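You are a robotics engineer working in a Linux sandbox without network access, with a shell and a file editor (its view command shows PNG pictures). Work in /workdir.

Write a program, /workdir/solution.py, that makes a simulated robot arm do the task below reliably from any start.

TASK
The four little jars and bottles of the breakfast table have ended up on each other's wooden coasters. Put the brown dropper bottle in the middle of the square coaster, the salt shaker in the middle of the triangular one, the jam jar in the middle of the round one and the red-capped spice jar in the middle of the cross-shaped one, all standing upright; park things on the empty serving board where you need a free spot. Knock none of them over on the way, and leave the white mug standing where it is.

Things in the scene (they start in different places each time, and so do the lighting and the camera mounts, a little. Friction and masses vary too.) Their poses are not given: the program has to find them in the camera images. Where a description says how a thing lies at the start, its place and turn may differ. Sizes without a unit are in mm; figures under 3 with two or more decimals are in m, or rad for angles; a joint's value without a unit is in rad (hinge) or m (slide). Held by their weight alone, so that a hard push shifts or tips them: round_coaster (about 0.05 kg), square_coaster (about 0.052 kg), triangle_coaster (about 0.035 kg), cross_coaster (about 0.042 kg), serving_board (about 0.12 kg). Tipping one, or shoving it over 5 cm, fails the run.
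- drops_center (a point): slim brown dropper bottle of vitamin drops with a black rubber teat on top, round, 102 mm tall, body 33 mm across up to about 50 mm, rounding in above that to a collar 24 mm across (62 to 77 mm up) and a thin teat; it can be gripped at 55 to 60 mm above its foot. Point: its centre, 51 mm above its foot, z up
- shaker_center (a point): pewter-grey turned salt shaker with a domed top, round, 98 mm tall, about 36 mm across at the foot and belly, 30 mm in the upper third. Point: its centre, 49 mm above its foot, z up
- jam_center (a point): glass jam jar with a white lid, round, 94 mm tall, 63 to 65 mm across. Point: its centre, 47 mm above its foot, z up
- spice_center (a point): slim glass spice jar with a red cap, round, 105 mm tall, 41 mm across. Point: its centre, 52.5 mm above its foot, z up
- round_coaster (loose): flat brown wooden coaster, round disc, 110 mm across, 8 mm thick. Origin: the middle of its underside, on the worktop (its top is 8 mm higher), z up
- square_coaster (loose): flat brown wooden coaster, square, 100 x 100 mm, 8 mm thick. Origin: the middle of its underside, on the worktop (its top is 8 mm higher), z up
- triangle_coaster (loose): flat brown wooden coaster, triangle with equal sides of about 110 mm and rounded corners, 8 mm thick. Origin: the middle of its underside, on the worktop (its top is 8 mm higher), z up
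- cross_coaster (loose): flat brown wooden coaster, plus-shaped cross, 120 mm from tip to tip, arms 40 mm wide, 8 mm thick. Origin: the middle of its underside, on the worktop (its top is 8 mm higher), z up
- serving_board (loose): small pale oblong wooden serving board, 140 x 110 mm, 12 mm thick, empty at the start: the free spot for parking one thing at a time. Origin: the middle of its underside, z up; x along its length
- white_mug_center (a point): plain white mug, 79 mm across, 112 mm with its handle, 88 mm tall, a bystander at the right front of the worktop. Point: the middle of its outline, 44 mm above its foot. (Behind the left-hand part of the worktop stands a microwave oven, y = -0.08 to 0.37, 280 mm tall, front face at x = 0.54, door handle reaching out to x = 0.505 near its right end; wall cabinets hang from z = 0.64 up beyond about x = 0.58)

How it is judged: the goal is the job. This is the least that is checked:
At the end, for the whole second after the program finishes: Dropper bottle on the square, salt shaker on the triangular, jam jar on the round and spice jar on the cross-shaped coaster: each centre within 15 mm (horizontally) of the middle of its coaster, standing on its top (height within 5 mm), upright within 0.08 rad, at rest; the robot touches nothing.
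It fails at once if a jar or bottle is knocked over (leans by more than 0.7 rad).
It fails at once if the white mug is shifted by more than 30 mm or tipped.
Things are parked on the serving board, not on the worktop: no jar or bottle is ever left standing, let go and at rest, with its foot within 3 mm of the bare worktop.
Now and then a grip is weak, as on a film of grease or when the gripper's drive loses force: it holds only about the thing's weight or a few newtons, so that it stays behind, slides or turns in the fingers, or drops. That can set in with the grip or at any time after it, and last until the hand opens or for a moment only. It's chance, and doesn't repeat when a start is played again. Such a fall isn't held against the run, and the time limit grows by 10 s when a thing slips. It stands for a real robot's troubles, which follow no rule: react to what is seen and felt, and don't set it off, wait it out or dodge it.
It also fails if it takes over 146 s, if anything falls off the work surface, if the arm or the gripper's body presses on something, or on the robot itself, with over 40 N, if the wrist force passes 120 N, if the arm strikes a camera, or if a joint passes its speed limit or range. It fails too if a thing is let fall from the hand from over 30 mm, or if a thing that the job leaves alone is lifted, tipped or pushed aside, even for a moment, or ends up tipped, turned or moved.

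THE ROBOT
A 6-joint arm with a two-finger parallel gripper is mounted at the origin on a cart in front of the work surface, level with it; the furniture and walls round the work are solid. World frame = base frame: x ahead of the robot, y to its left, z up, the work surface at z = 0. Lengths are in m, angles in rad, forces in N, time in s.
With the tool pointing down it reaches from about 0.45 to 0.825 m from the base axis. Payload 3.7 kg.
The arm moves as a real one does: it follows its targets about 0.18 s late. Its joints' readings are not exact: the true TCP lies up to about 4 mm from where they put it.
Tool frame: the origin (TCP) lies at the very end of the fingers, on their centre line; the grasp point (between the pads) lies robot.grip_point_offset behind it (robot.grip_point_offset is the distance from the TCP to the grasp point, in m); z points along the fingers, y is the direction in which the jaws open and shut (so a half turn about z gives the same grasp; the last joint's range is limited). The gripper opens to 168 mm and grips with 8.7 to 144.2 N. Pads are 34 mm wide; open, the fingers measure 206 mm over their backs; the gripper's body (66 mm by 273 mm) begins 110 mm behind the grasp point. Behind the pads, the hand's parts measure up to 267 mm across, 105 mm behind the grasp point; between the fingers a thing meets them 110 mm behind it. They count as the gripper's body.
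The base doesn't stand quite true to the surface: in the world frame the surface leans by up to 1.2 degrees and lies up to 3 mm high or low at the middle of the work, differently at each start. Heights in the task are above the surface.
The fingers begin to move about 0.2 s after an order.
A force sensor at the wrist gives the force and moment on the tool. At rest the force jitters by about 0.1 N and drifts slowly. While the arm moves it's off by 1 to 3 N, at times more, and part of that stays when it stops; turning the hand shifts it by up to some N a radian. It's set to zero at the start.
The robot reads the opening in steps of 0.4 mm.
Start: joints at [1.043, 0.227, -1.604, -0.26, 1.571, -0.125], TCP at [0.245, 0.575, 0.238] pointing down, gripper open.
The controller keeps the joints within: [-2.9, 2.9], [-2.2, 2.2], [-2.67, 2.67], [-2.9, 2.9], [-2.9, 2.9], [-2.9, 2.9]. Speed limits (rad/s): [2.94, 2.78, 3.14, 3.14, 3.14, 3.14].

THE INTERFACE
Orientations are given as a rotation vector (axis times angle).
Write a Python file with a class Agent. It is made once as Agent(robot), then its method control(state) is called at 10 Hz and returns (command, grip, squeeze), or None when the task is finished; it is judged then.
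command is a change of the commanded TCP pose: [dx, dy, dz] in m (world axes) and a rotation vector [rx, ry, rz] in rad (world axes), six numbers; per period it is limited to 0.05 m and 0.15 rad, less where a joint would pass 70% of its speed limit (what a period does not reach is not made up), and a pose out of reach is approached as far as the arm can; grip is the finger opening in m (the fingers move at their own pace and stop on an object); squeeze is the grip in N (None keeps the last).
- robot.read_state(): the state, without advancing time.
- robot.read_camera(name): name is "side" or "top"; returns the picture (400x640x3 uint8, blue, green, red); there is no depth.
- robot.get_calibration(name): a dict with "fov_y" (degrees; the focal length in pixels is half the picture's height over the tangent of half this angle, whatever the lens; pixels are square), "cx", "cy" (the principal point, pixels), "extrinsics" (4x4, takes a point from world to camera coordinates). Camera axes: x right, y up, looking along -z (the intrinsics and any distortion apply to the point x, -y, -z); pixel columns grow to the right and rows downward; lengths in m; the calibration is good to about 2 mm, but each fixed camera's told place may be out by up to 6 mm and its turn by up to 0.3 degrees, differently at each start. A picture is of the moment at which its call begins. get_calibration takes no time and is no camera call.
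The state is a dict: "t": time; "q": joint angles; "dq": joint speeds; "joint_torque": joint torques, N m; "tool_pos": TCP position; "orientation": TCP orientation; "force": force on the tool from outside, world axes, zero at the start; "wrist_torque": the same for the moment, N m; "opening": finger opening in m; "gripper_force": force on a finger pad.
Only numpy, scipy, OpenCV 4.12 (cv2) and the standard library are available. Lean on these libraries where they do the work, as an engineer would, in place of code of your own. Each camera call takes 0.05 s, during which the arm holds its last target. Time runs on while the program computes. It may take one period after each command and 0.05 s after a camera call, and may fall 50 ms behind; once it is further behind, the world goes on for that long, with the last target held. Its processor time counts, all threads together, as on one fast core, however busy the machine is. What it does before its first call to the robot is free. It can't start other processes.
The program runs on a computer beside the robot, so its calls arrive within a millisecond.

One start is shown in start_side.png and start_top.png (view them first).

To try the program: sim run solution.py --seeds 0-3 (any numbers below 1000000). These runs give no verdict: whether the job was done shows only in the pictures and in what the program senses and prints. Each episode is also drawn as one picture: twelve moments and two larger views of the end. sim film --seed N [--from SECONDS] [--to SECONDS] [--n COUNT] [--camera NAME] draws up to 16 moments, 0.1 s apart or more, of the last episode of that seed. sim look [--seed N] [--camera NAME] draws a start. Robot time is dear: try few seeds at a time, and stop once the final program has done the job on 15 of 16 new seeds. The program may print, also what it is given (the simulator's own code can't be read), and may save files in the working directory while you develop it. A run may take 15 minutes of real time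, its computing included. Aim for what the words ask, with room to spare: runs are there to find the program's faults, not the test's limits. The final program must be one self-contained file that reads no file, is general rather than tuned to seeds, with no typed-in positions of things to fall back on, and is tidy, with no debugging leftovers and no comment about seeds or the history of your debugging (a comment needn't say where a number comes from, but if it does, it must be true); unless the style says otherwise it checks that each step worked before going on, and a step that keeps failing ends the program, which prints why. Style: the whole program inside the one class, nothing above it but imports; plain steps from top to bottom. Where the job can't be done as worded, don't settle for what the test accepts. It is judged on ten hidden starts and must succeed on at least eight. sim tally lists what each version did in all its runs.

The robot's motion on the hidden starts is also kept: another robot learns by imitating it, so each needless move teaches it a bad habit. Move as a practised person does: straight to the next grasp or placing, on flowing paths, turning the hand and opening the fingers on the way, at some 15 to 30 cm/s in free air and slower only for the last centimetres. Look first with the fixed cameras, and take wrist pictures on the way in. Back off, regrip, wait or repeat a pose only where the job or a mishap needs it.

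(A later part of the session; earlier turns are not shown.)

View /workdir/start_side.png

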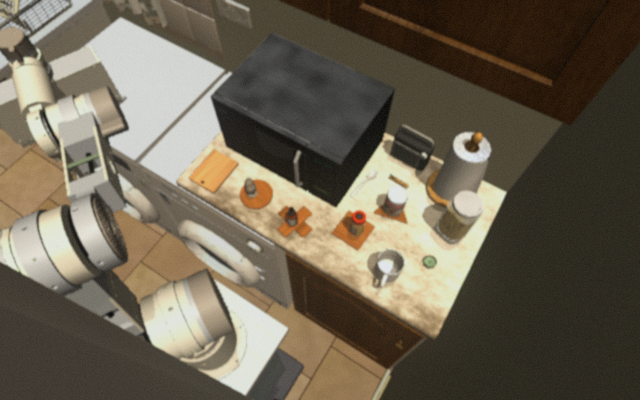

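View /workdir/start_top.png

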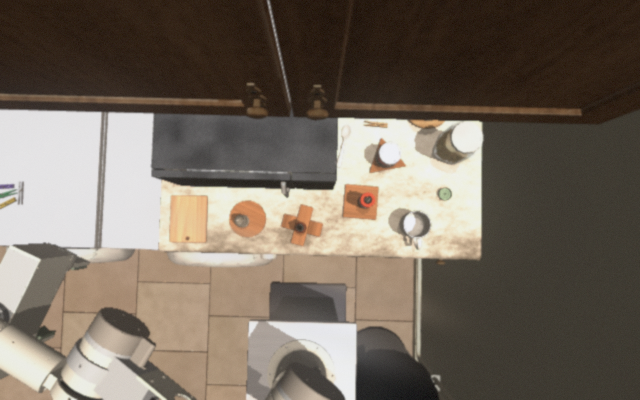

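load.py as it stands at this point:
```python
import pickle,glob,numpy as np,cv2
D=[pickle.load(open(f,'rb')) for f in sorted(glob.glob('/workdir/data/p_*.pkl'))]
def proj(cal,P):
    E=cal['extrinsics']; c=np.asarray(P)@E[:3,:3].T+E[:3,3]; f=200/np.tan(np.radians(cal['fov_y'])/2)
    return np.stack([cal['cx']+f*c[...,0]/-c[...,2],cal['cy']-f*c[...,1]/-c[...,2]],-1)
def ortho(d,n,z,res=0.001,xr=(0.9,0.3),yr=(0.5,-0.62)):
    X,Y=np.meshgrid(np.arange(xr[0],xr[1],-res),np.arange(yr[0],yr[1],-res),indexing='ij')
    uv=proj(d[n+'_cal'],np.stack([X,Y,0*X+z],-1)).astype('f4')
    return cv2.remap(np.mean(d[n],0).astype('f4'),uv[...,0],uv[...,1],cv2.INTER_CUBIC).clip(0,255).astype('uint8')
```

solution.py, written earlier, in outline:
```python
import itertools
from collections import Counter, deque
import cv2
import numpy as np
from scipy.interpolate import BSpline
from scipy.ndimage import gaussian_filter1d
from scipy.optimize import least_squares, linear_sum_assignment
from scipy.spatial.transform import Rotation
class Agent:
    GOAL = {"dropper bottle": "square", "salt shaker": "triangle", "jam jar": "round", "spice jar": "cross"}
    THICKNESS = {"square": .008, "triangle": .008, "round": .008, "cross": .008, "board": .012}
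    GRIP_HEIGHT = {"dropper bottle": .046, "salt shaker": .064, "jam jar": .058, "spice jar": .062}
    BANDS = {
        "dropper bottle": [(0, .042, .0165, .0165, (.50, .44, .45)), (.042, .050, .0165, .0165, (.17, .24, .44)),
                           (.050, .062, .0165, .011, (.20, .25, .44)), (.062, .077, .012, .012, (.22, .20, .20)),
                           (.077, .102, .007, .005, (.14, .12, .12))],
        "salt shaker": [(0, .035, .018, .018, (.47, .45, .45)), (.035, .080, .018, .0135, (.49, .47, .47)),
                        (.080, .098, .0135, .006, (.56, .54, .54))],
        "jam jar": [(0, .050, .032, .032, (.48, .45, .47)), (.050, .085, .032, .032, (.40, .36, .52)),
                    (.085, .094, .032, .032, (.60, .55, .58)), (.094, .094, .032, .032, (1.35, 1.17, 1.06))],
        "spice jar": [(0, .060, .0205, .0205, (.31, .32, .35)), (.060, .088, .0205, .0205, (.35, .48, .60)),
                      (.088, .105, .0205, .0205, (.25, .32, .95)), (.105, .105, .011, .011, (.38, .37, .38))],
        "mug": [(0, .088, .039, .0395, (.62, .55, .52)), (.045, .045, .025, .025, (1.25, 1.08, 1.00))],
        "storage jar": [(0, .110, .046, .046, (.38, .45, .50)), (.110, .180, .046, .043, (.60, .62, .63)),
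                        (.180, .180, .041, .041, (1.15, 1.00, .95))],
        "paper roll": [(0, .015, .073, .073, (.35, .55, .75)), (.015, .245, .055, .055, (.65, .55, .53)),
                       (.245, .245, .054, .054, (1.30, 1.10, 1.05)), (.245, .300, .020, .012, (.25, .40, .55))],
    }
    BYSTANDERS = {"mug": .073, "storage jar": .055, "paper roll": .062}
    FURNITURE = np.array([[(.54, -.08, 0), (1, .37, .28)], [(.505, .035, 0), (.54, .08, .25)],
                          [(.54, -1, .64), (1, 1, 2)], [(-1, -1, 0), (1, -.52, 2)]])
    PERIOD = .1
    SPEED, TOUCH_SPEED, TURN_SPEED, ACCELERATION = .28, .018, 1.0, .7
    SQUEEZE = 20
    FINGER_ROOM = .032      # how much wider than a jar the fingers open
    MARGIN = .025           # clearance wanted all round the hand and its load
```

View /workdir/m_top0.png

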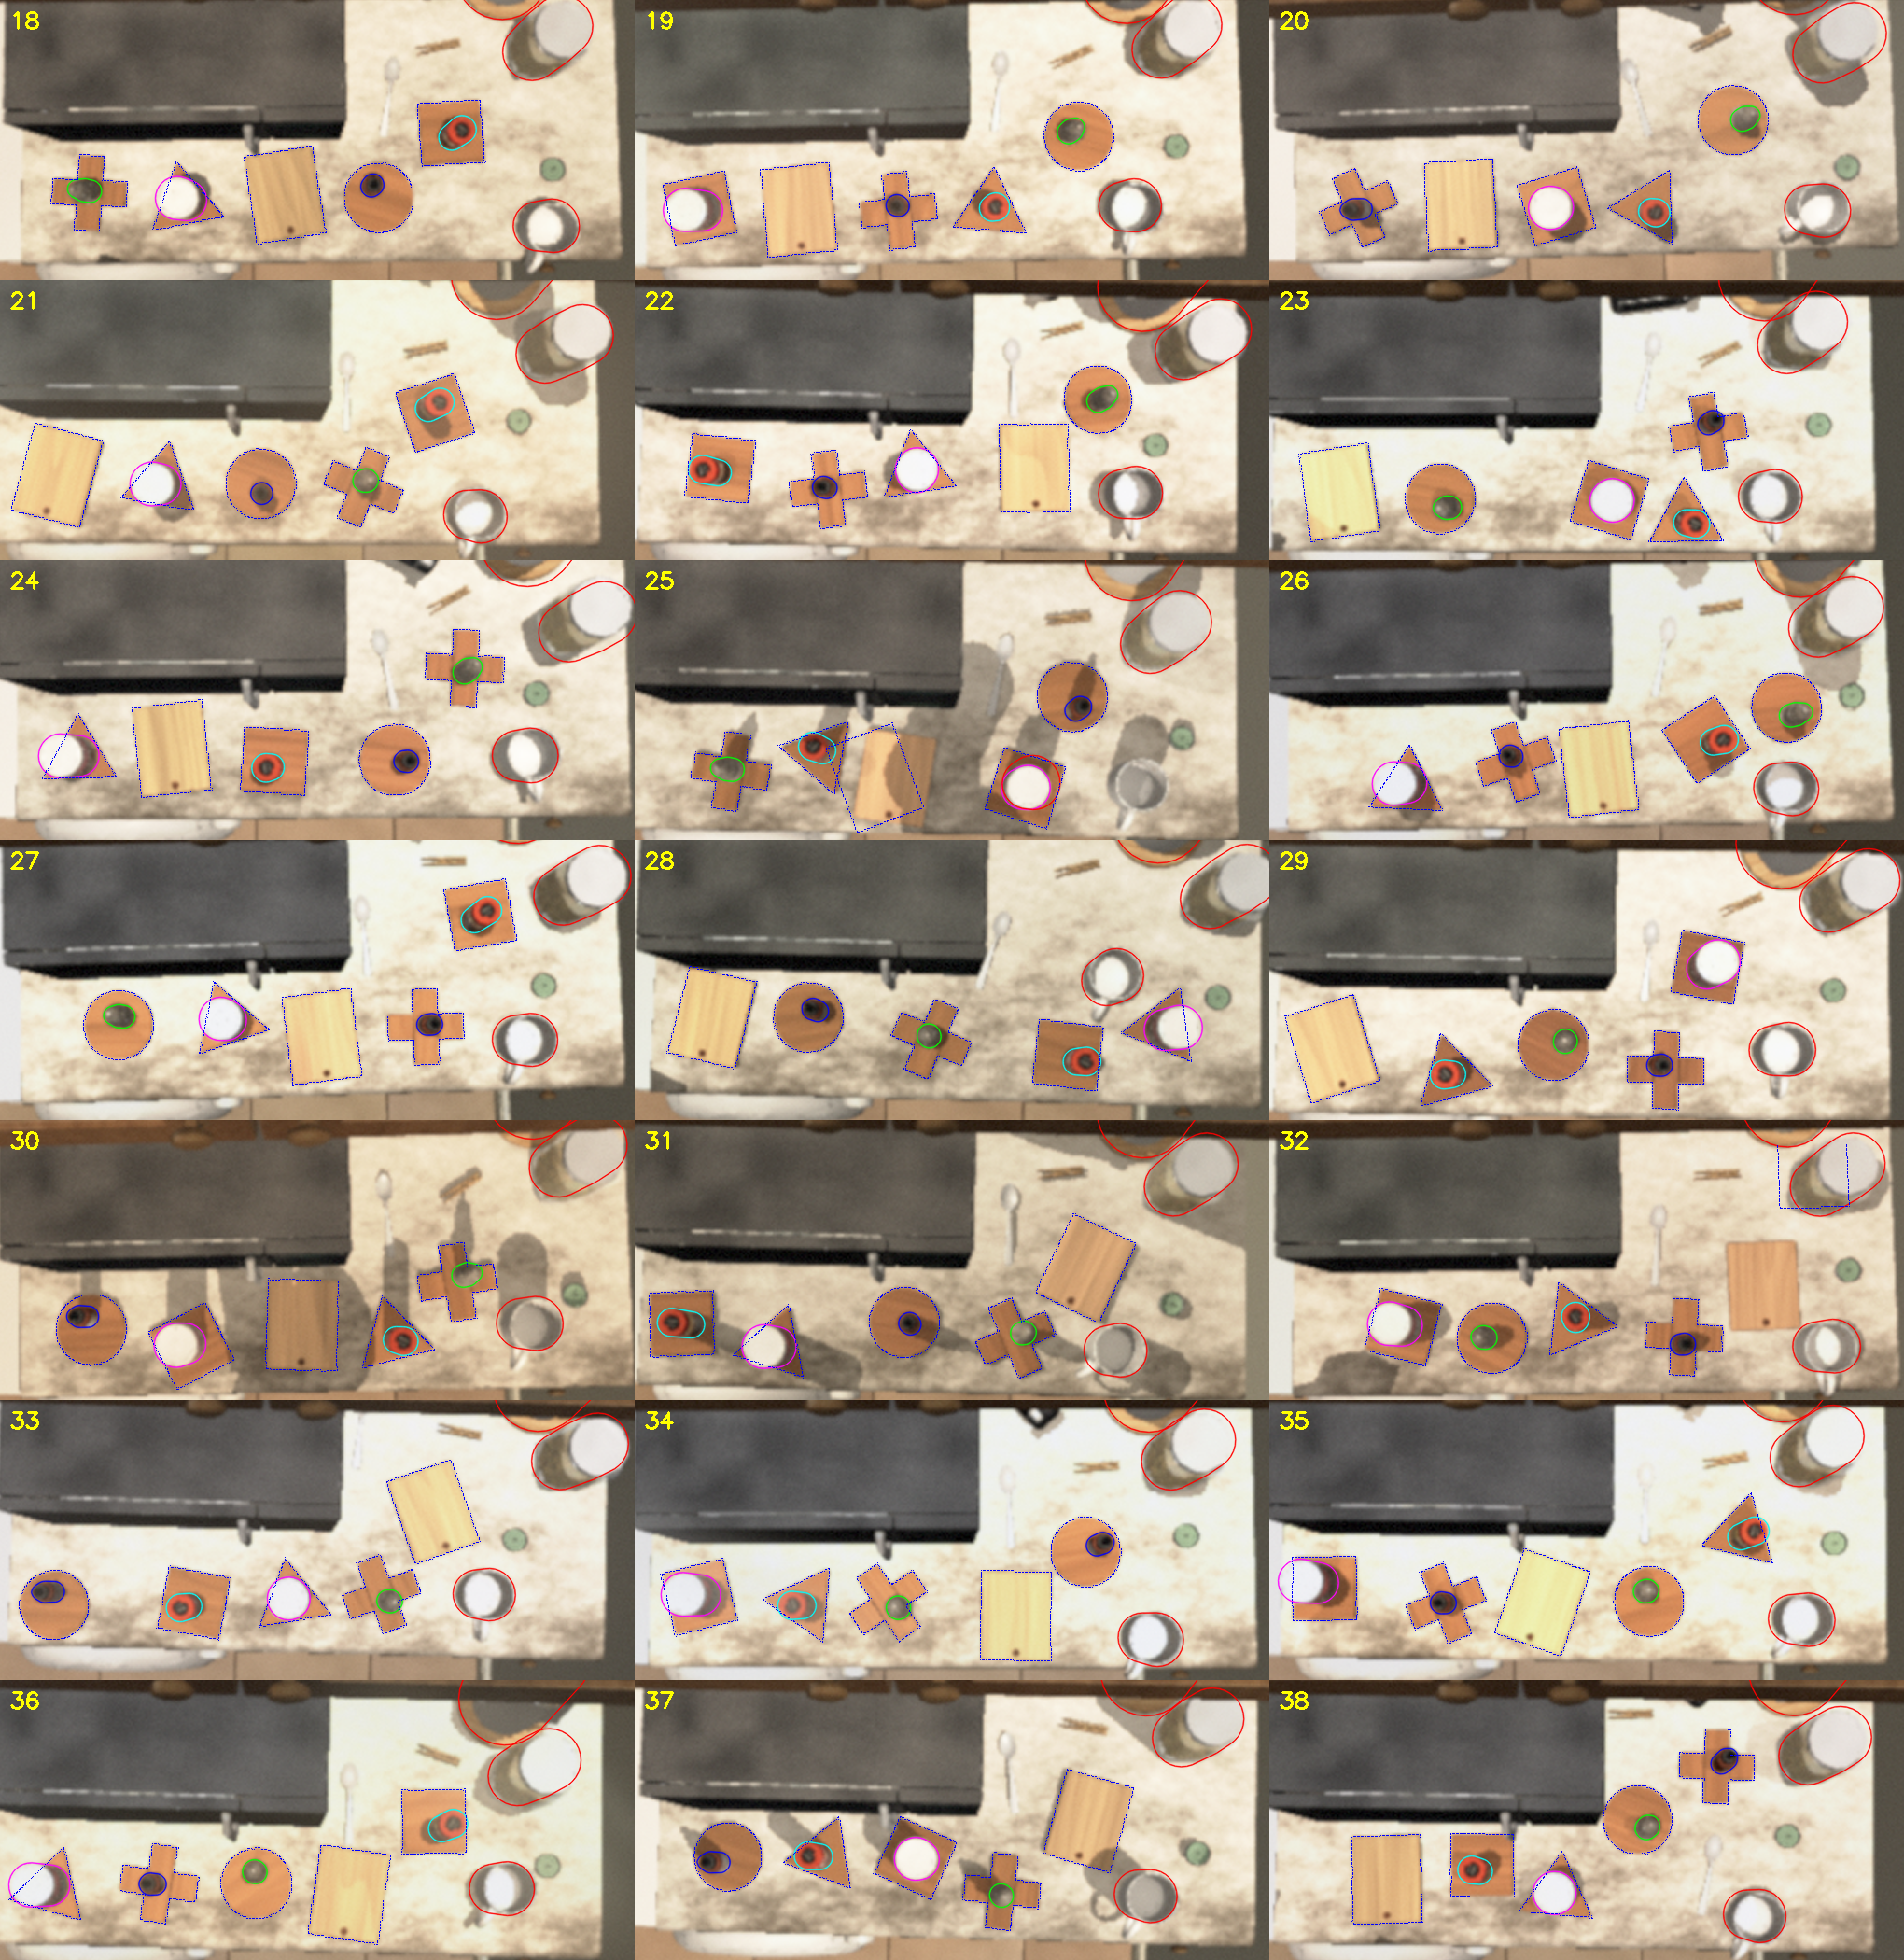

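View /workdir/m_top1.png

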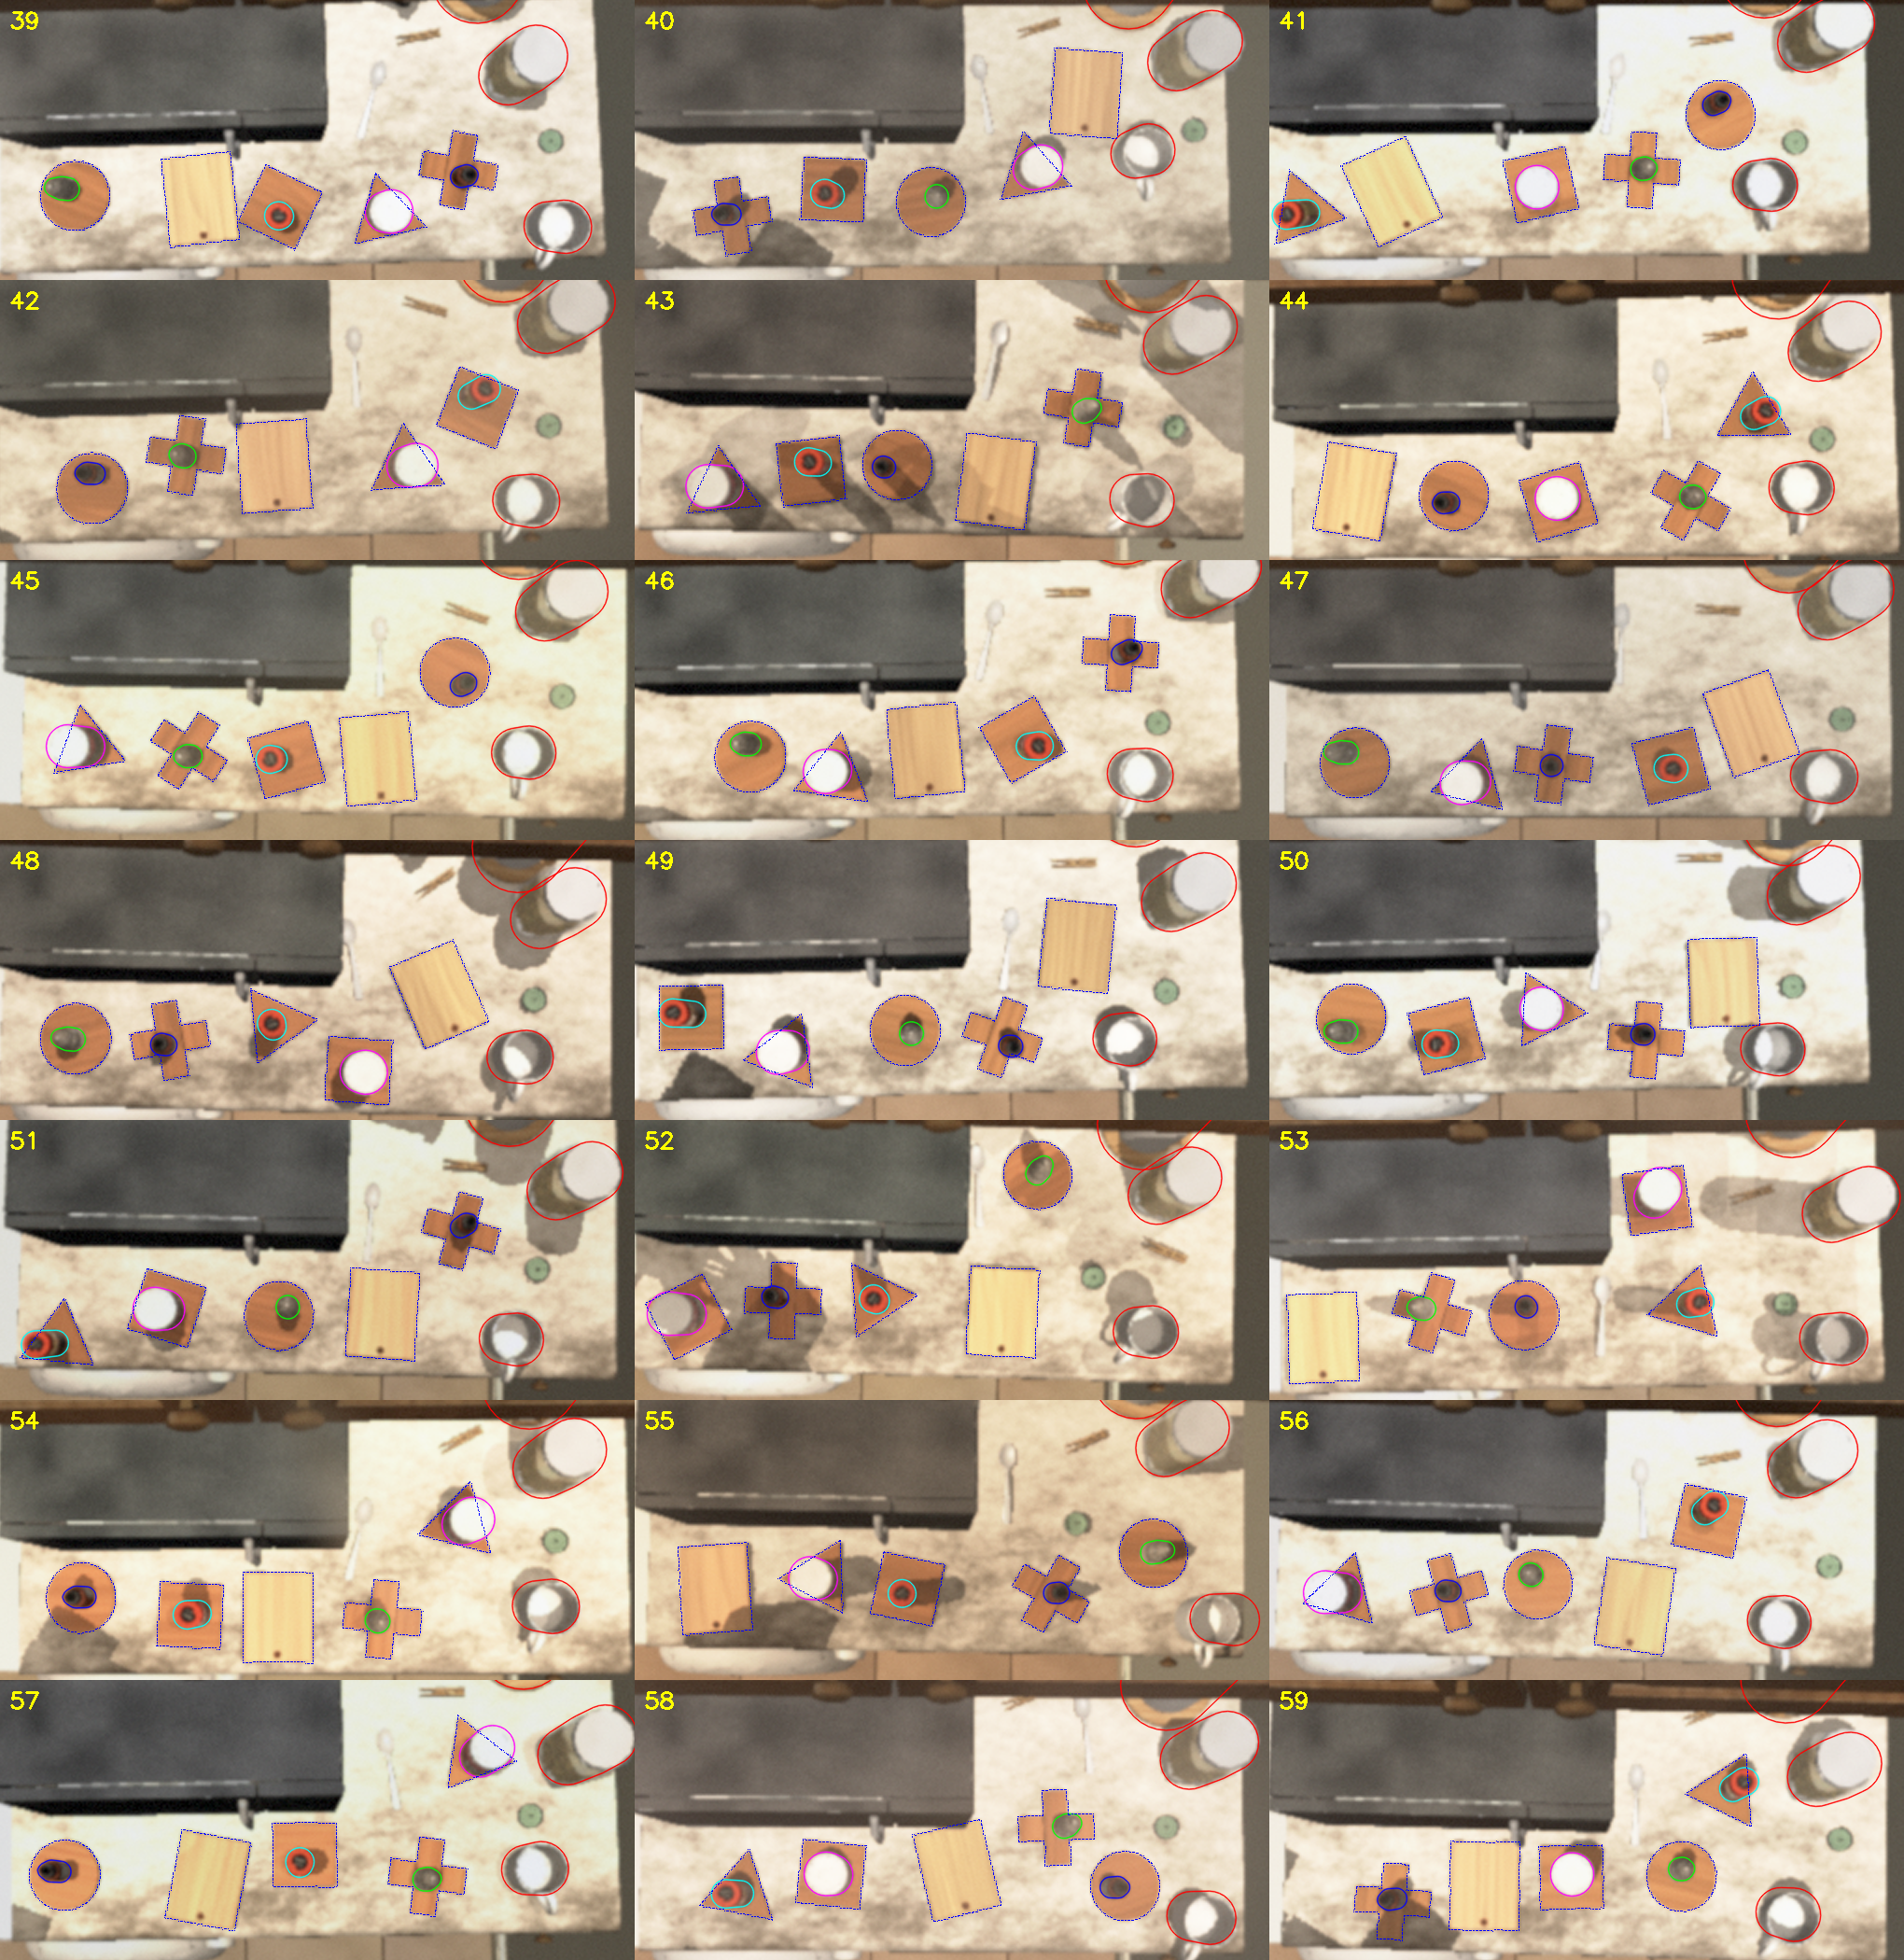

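```bash
cd /workdir; cat > t4.py <<'E'
from load import *
import solution,multiprocessing
cv2.setNumThreads(1)
np.set_printoptions(precision=2,suppress=True,linewidth=200)
class Rb:
    grip_point_offset=.0115
    def __init__(s,d): s.d=d
    def get_calibration(s,n): return s.d[n+'_cal']
    def read_camera(s,n): return s.d[n][0]
def one(i):
    a=solution.Agent(Rb(D[i])); a.survey()
    im=a.balanced('top',a.picture('top')); F=a.features(a.rectify('top',im,a.map,.008))
    if i==32: a.places['board']=np.array([.525,-.265,0])
    if i==25: a.places['board']=np.array([.43,.03,-.15])
    b=a.outline_distance('board',a.places['board'],a.map)
    c=np.min([a.outline_distance(k,a.places[k],a.map) for k in a.GOAL.values()],0)
    w=(b>.01)&(c>.01)&(a.map[...,0]>.36)&(a.map[...,0]<.52)&(a.map[...,1]>-.25)&(a.map[...,1]<.42)
    B=F[b<-.006];C=F[(c<-.005)&~a.hidden_by_jars(im)];W=F[w]; r=F[...,1]
    p=lambda x,q:np.percentile(x,q)
    return '%d board r%s y%s s%s | coaster r%s s%s | top s%s | lvl %.2f'%(i,p(B[:,1],[10,90]),p(B[:,2],[10,90]),p(B[:,1:].sum(1),[10,90]),p(C[:,1],[10,50]),p(C[:,1:].sum(1),[10,50]),p(W[:,1:].sum(1),[50,95,99]),p(r[r>.17],70))
with multiprocessing.get_context('fork').Pool(4) as p: print('\n'.join(p.map(one,range(len(D)))))
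o=[np.hstack([ortho(D[i],'side',z,0.001,(0.95,0.6),(0,-0.35)) for i in (0,3,12,13,23,24,52)]) for z in (0,.1)]
o=np.vstack(o)
for k in range(0,2500,50): cv2.line(o,(k,0),(k,2000),(255,0,0)); cv2.line(o,(0,k),(2500,k),(255,0,0))
cv2.imwrite('o.png',o)
E
OMP_NUM_THREADS=1 python3 t4.py
```

View /workdir/o.png

```text
0 board r[0.05 0.1 ] y[0.11 0.11] s[0.16 0.2 ] | coaster r[0.32 0.33] s[0.42 0.44] | top s[-0.01  0.04  0.05] | lvl 0.33
1 board r[0.11 0.14] y[0.09 0.1 ] s[0.2  0.23] | coaster r[0.28 0.3 ] s[0.4  0.42] | top s[-0.    0.04  0.05] | lvl 0.30
2 board r[0.05 0.12] y[0.1  0.11] s[0.15 0.22] | coaster r[0.29 0.3 ] s[0.42 0.43] | top s[-0.    0.07  0.08] | lvl 0.30
3 board r[0.01 0.1 ] y[0.1  0.11] s[0.12 0.21] | coaster r[0.27 0.29] s[0.39 0.42] | top s[0.   0.04 0.05] | lvl 0.29
4 board r[-0.    0.07] y[0.12 0.13] s[0.12 0.2 ] | coaster r[0.27 0.33] s[0.42 0.47] | top s[0.02 0.12 0.13] | lvl 0.34
5 board r[-0.01  0.05] y[0.12 0.13] s[0.11 0.19] | coaster r[0.36 0.38] s[0.51 0.52] | top s[-0.01  0.15  0.16] | lvl 0.38
6 board r[-0.    0.09] y[0.1  0.11] s[0.1  0.19] | coaster r[0.25 0.27] s[0.36 0.39] | top s[0.03 0.09 0.1 ] | lvl 0.28
7 board r[0.03 0.09] y[0.12 0.13] s[0.16 0.21] | coaster r[0.31 0.32] s[0.44 0.46] | top s[0.   0.08 0.09] | lvl 0.32
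8 board r[0.05 0.16] y[0.11 0.12] s[0.16 0.27] | coaster r[0.3  0.33] s[0.44 0.47] | top s[0.01 0.08 0.09] | lvl 0.33
9 board r[-0.01  0.05] y[0.11 0.13] s[0.11 0.18] | coaster r[0.37 0.39] s[0.51 0.53] | top s[-0.01  0.14  0.17] | lvl 0.39
10 board r[0.07 0.13] y[0.1  0.11] s[0.18 0.23] | coaster r[0.28 0.3 ] s[0.38 0.41] | top s[-0.    0.07  0.08] | lvl 0.30
11 board r[0.11 0.14] y[0.1  0.11] s[0.22 0.25] | coaster r[0.3  0.32] s[0.43 0.45] | top s[0.01 0.07 0.08] | lvl 0.32
12 board r[0.04 0.08] y[0.08 0.09] s[0.12 0.17] | coaster r[0.25 0.27] s[0.36 0.39] | top s[-0.02  0.01  0.02] | lvl 0.28
13 board r[0.07 0.1 ] y[0.11 0.12] s[0.19 0.22] | coaster r[0.25 0.26] s[0.36 0.38] | top s[0.   0.05 0.06] | lvl 0.27
14 board r[0.11 0.13] y[0.11 0.11] s[0.22 0.24] | coaster r[0.29 0.31] s[0.41 0.44] | top s[0.01 0.08 0.09] | lvl 0.31
15 board r[0.03 0.1 ] y[0.09 0.1 ] s[0.13 0.19] | coaster r[0.21 0.22] s[0.3  0.32] | top s[-0.    0.03  0.04] | lvl 0.23
16 board r[0.03 0.09] y[0.12 0.13] s[0.15 0.21] | coaster r[0.27 0.3 ] s[0.39 0.42] | top s[-0.    0.12  0.13] | lvl 0.30
17 board r[0.05 0.13] y[0.13 0.14] s[0.19 0.26] | coaster r[0.3  0.32] s[0.44 0.46] | top s[0.01 0.09 0.1 ] | lvl 0.33
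18 board r[0.11 0.13] y[0.11 0.11] s[0.23 0.25] | coaster r[0.29 0.3 ] s[0.42 0.43] | top s[0.01 0.06 0.07] | lvl 0.30
19 board r[0.08 0.14] y[0.1  0.11] s[0.19 0.24] | coaster r[0.28 0.31] s[0.4  0.44] | top s[-0.    0.07  0.08] | lvl 0.31
20 board r[0.05 0.08] y[0.09 0.1 ] s[0.14 0.18] | coaster r[0.2  0.26] s[0.28 0.38] | top s[-0.01  0.03  0.04] | lvl 0.26
21 board r[0.04 0.09] y[0.1  0.11] s[0.15 0.19] | coaster r[0.22 0.27] s[0.3  0.37] | top s[0.   0.07 0.08] | lvl 0.27
22 board r[0.01 0.08] y[0.1  0.11] s[0.11 0.19] | coaster r[0.29 0.3 ] s[0.41 0.43] | top s[-0.    0.06  0.07] | lvl 0.31
23 board r[-0.02  0.02] y[0.1  0.12] s[0.08 0.14] | coaster r[0.32 0.34] s[0.46 0.48] | top s[0.01 0.09 0.1 ] | lvl 0.34
24 board r[0.05 0.11] y[0.11 0.12] s[0.17 0.22] | coaster r[0.3  0.31] s[0.41 0.43] | top s[-0.    0.04  0.05] | lvl 0.31
25 board r[0.05 0.16] y[0.02 0.1 ] s[0.07 0.25] | coaster r[0.24 0.27] s[0.36 0.4 ] | top s[-0.01  0.02  0.21] | lvl 0.27
26 board r[0.   0.08] y[0.11 0.12] s[0.11 0.19] | coaster r[0.34 0.37] s[0.46 0.5 ] | top s[-0.01  0.08  0.09] | lvl 0.37
27 board r[0.01 0.12] y[0.11 0.11] s[0.12 0.23] | coaster r[0.29 0.31] s[0.44 0.45] | top s[0.02 0.08 0.09] | lvl 0.32
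28 board r[0.05 0.09] y[0.11 0.12] s[0.17 0.2 ] | coaster r[0.25 0.26] s[0.38 0.39] | top s[-0.    0.03  0.04] | lvl 0.27
29 board r[0.05 0.1 ] y[0.12 0.12] s[0.17 0.22] | coaster r[0.31 0.32] s[0.42 0.44] | top s[-0.    0.07  0.08] | lvl 0.32
30 board r[0.12 0.14] y[0.09 0.1 ] s[0.22 0.24] | coaster r[0.25 0.27] s[0.38 0.4 ] | top s[-0.    0.03  0.04] | lvl 0.27
31 board r[0.11 0.12] y[0.09 0.1 ] s[0.21 0.22] | coaster r[0.23 0.25] s[0.35 0.37] | top s[-0.03  0.    0.02] | lvl 0.25
32 board r[-0.04  0.15] y[-0.    0.11] s[-0.05  0.26] | coaster r[0.25 0.27] s[0.37 0.4 ] | top s[-0.    0.03  0.04] | lvl 0.27
33 board r[0.02 0.08] y[0.11 0.12] s[0.13 0.2 ] | coaster r[0.29 0.3 ] s[0.41 0.43] | top s[-0.    0.08  0.09] | lvl 0.30
34 board r[0.01 0.06] y[0.13 0.14] s[0.14 0.2 ] | coaster r[0.26 0.32] s[0.35 0.46] | top s[0.03 0.11 0.12] | lvl 0.33
35 board r[-0.02  0.01] y[0.12 0.14] s[0.1  0.14] | coaster r[0.36 0.38] s[0.5  0.53] | top s[0.02 0.14 0.15] | lvl 0.38
36 board r[0.02 0.11] y[0.1  0.11] s[0.13 0.21] | coaster r[0.24 0.29] s[0.34 0.42] | top s[-0.    0.08  0.09] | lvl 0.29
37 board r[0.08 0.12] y[0.1  0.11] s[0.19 0.22] | coaster r[0.23 0.25] s[0.35 0.39] | top s[-0.01  0.03  0.04] | lvl 0.26
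38 board r[0.11 0.14] y[0.11 0.12] s[0.23 0.26] | coaster r[0.3  0.31] s[0.43 0.45] | top s[0.01 0.06 0.07] | lvl 0.32
39 board r[0.04 0.09] y[0.11 0.11] s[0.15 0.2 ] | coaster r[0.32 0.33] s[0.45 0.46] | top s[0.01 0.06 0.07] | lvl 0.33
40 board r[0.08 0.11] y[0.08 0.09] s[0.16 0.19] | coaster r[0.2  0.24] s[0.29 0.35] | top s[-0.01  0.02  0.03] | lvl 0.25
41 board r[0.01 0.07] y[0.13 0.14] s[0.14 0.21] | coaster r[0.31 0.32] s[0.45 0.47] | top s[0.02 0.09 0.1 ] | lvl 0.32
42 board r[0.09 0.12] y[0.08 0.09] s[0.18 0.21] | coaster r[0.22 0.24] s[0.3  0.35] | top s[0.01 0.03 0.05] | lvl 0.25
43 board r[0.09 0.13] y[0.09 0.1 ] s[0.19 0.22] | coaster r[0.25 0.28] s[0.36 0.39] | top s[-0.03  0.01  0.02] | lvl 0.28
44 board r[0.04 0.1 ] y[0.1  0.11] s[0.15 0.2 ] | coaster r[0.3  0.31] s[0.42 0.44] | top s[0.01 0.06 0.06] | lvl 0.31
45 board r[0.01 0.1 ] y[0.11 0.12] s[0.12 0.21] | coaster r[0.29 0.31] s[0.39 0.42] | top s[-0.    0.1   0.11] | lvl 0.32
46 board r[0.11 0.15] y[0.11 0.11] s[0.22 0.25] | coaster r[0.3  0.31] s[0.43 0.45] | top s[0.01 0.07 0.08] | lvl 0.31
47 board r[0.1  0.13] y[0.1 0.1] s[0.2  0.23] | coaster r[0.24 0.26] s[0.36 0.38] | top s[-0.01  0.03  0.04] | lvl 0.26
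48 board r[0.02 0.08] y[0.1 0.1] s[0.12 0.18] | coaster r[0.26 0.28] s[0.36 0.39] | top s[-0.02  0.02  0.03] | lvl 0.28
49 board r[0.11 0.14] y[0.12 0.13] s[0.24 0.26] | coaster r[0.28 0.3 ] s[0.42 0.44] | top s[-0.    0.06  0.07] | lvl 0.30
50 board r[0.02 0.09] y[0.1  0.11] s[0.12 0.19] | coaster r[0.29 0.31] s[0.43 0.45] | top s[0.   0.05 0.06] | lvl 0.31
51 board r[0.01 0.09] y[0.1  0.11] s[0.11 0.19] | coaster r[0.27 0.3 ] s[0.38 0.42] | top s[-0.02  0.03  0.04] | lvl 0.30
52 board r[-0.03  0.02] y[0.09 0.1 ] s[0.06 0.11] | coaster r[0.27 0.29] s[0.37 0.39] | top s[-0.02  0.03  0.04] | lvl 0.30
53 board r[-0.03  0.03] y[0.07 0.09] s[0.04 0.12] | coaster r[0.28 0.31] s[0.35 0.39] | top s[-0.01  0.04  0.05] | lvl 0.31
54 board r[0.01 0.06] y[0.09 0.1 ] s[0.11 0.16] | coaster r[0.26 0.32] s[0.36 0.45] | top s[0.01 0.08 0.09] | lvl 0.33
55 board r[0.07 0.13] y[0.08 0.09] s[0.17 0.21] | coaster r[0.22 0.26] s[0.3  0.37] | top s[-0.01  0.02  0.03] | lvl 0.26
56 board r[0.03 0.11] y[0.12 0.13] s[0.15 0.23] | coaster r[0.3  0.32] s[0.43 0.45] | top s[0.02 0.1  0.11] | lvl 0.32
57 board r[0.03 0.11] y[0.11 0.12] s[0.15 0.22] | coaster r[0.29 0.33] s[0.43 0.46] | top s[0.02 0.09 0.1 ] | lvl 0.34
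58 board r[0.07 0.09] y[0.11 0.11] s[0.18 0.2 ] | coaster r[0.25 0.27] s[0.34 0.37] | top s[0.01 0.07 0.08] | lvl 0.27
59 board r[0.04 0.07] y[0.09 0.1 ] s[0.13 0.17] | coaster r[0.23 0.28] s[0.32 0.41] | top s[-0.    0.06  0.07] | lvl 0.28
```

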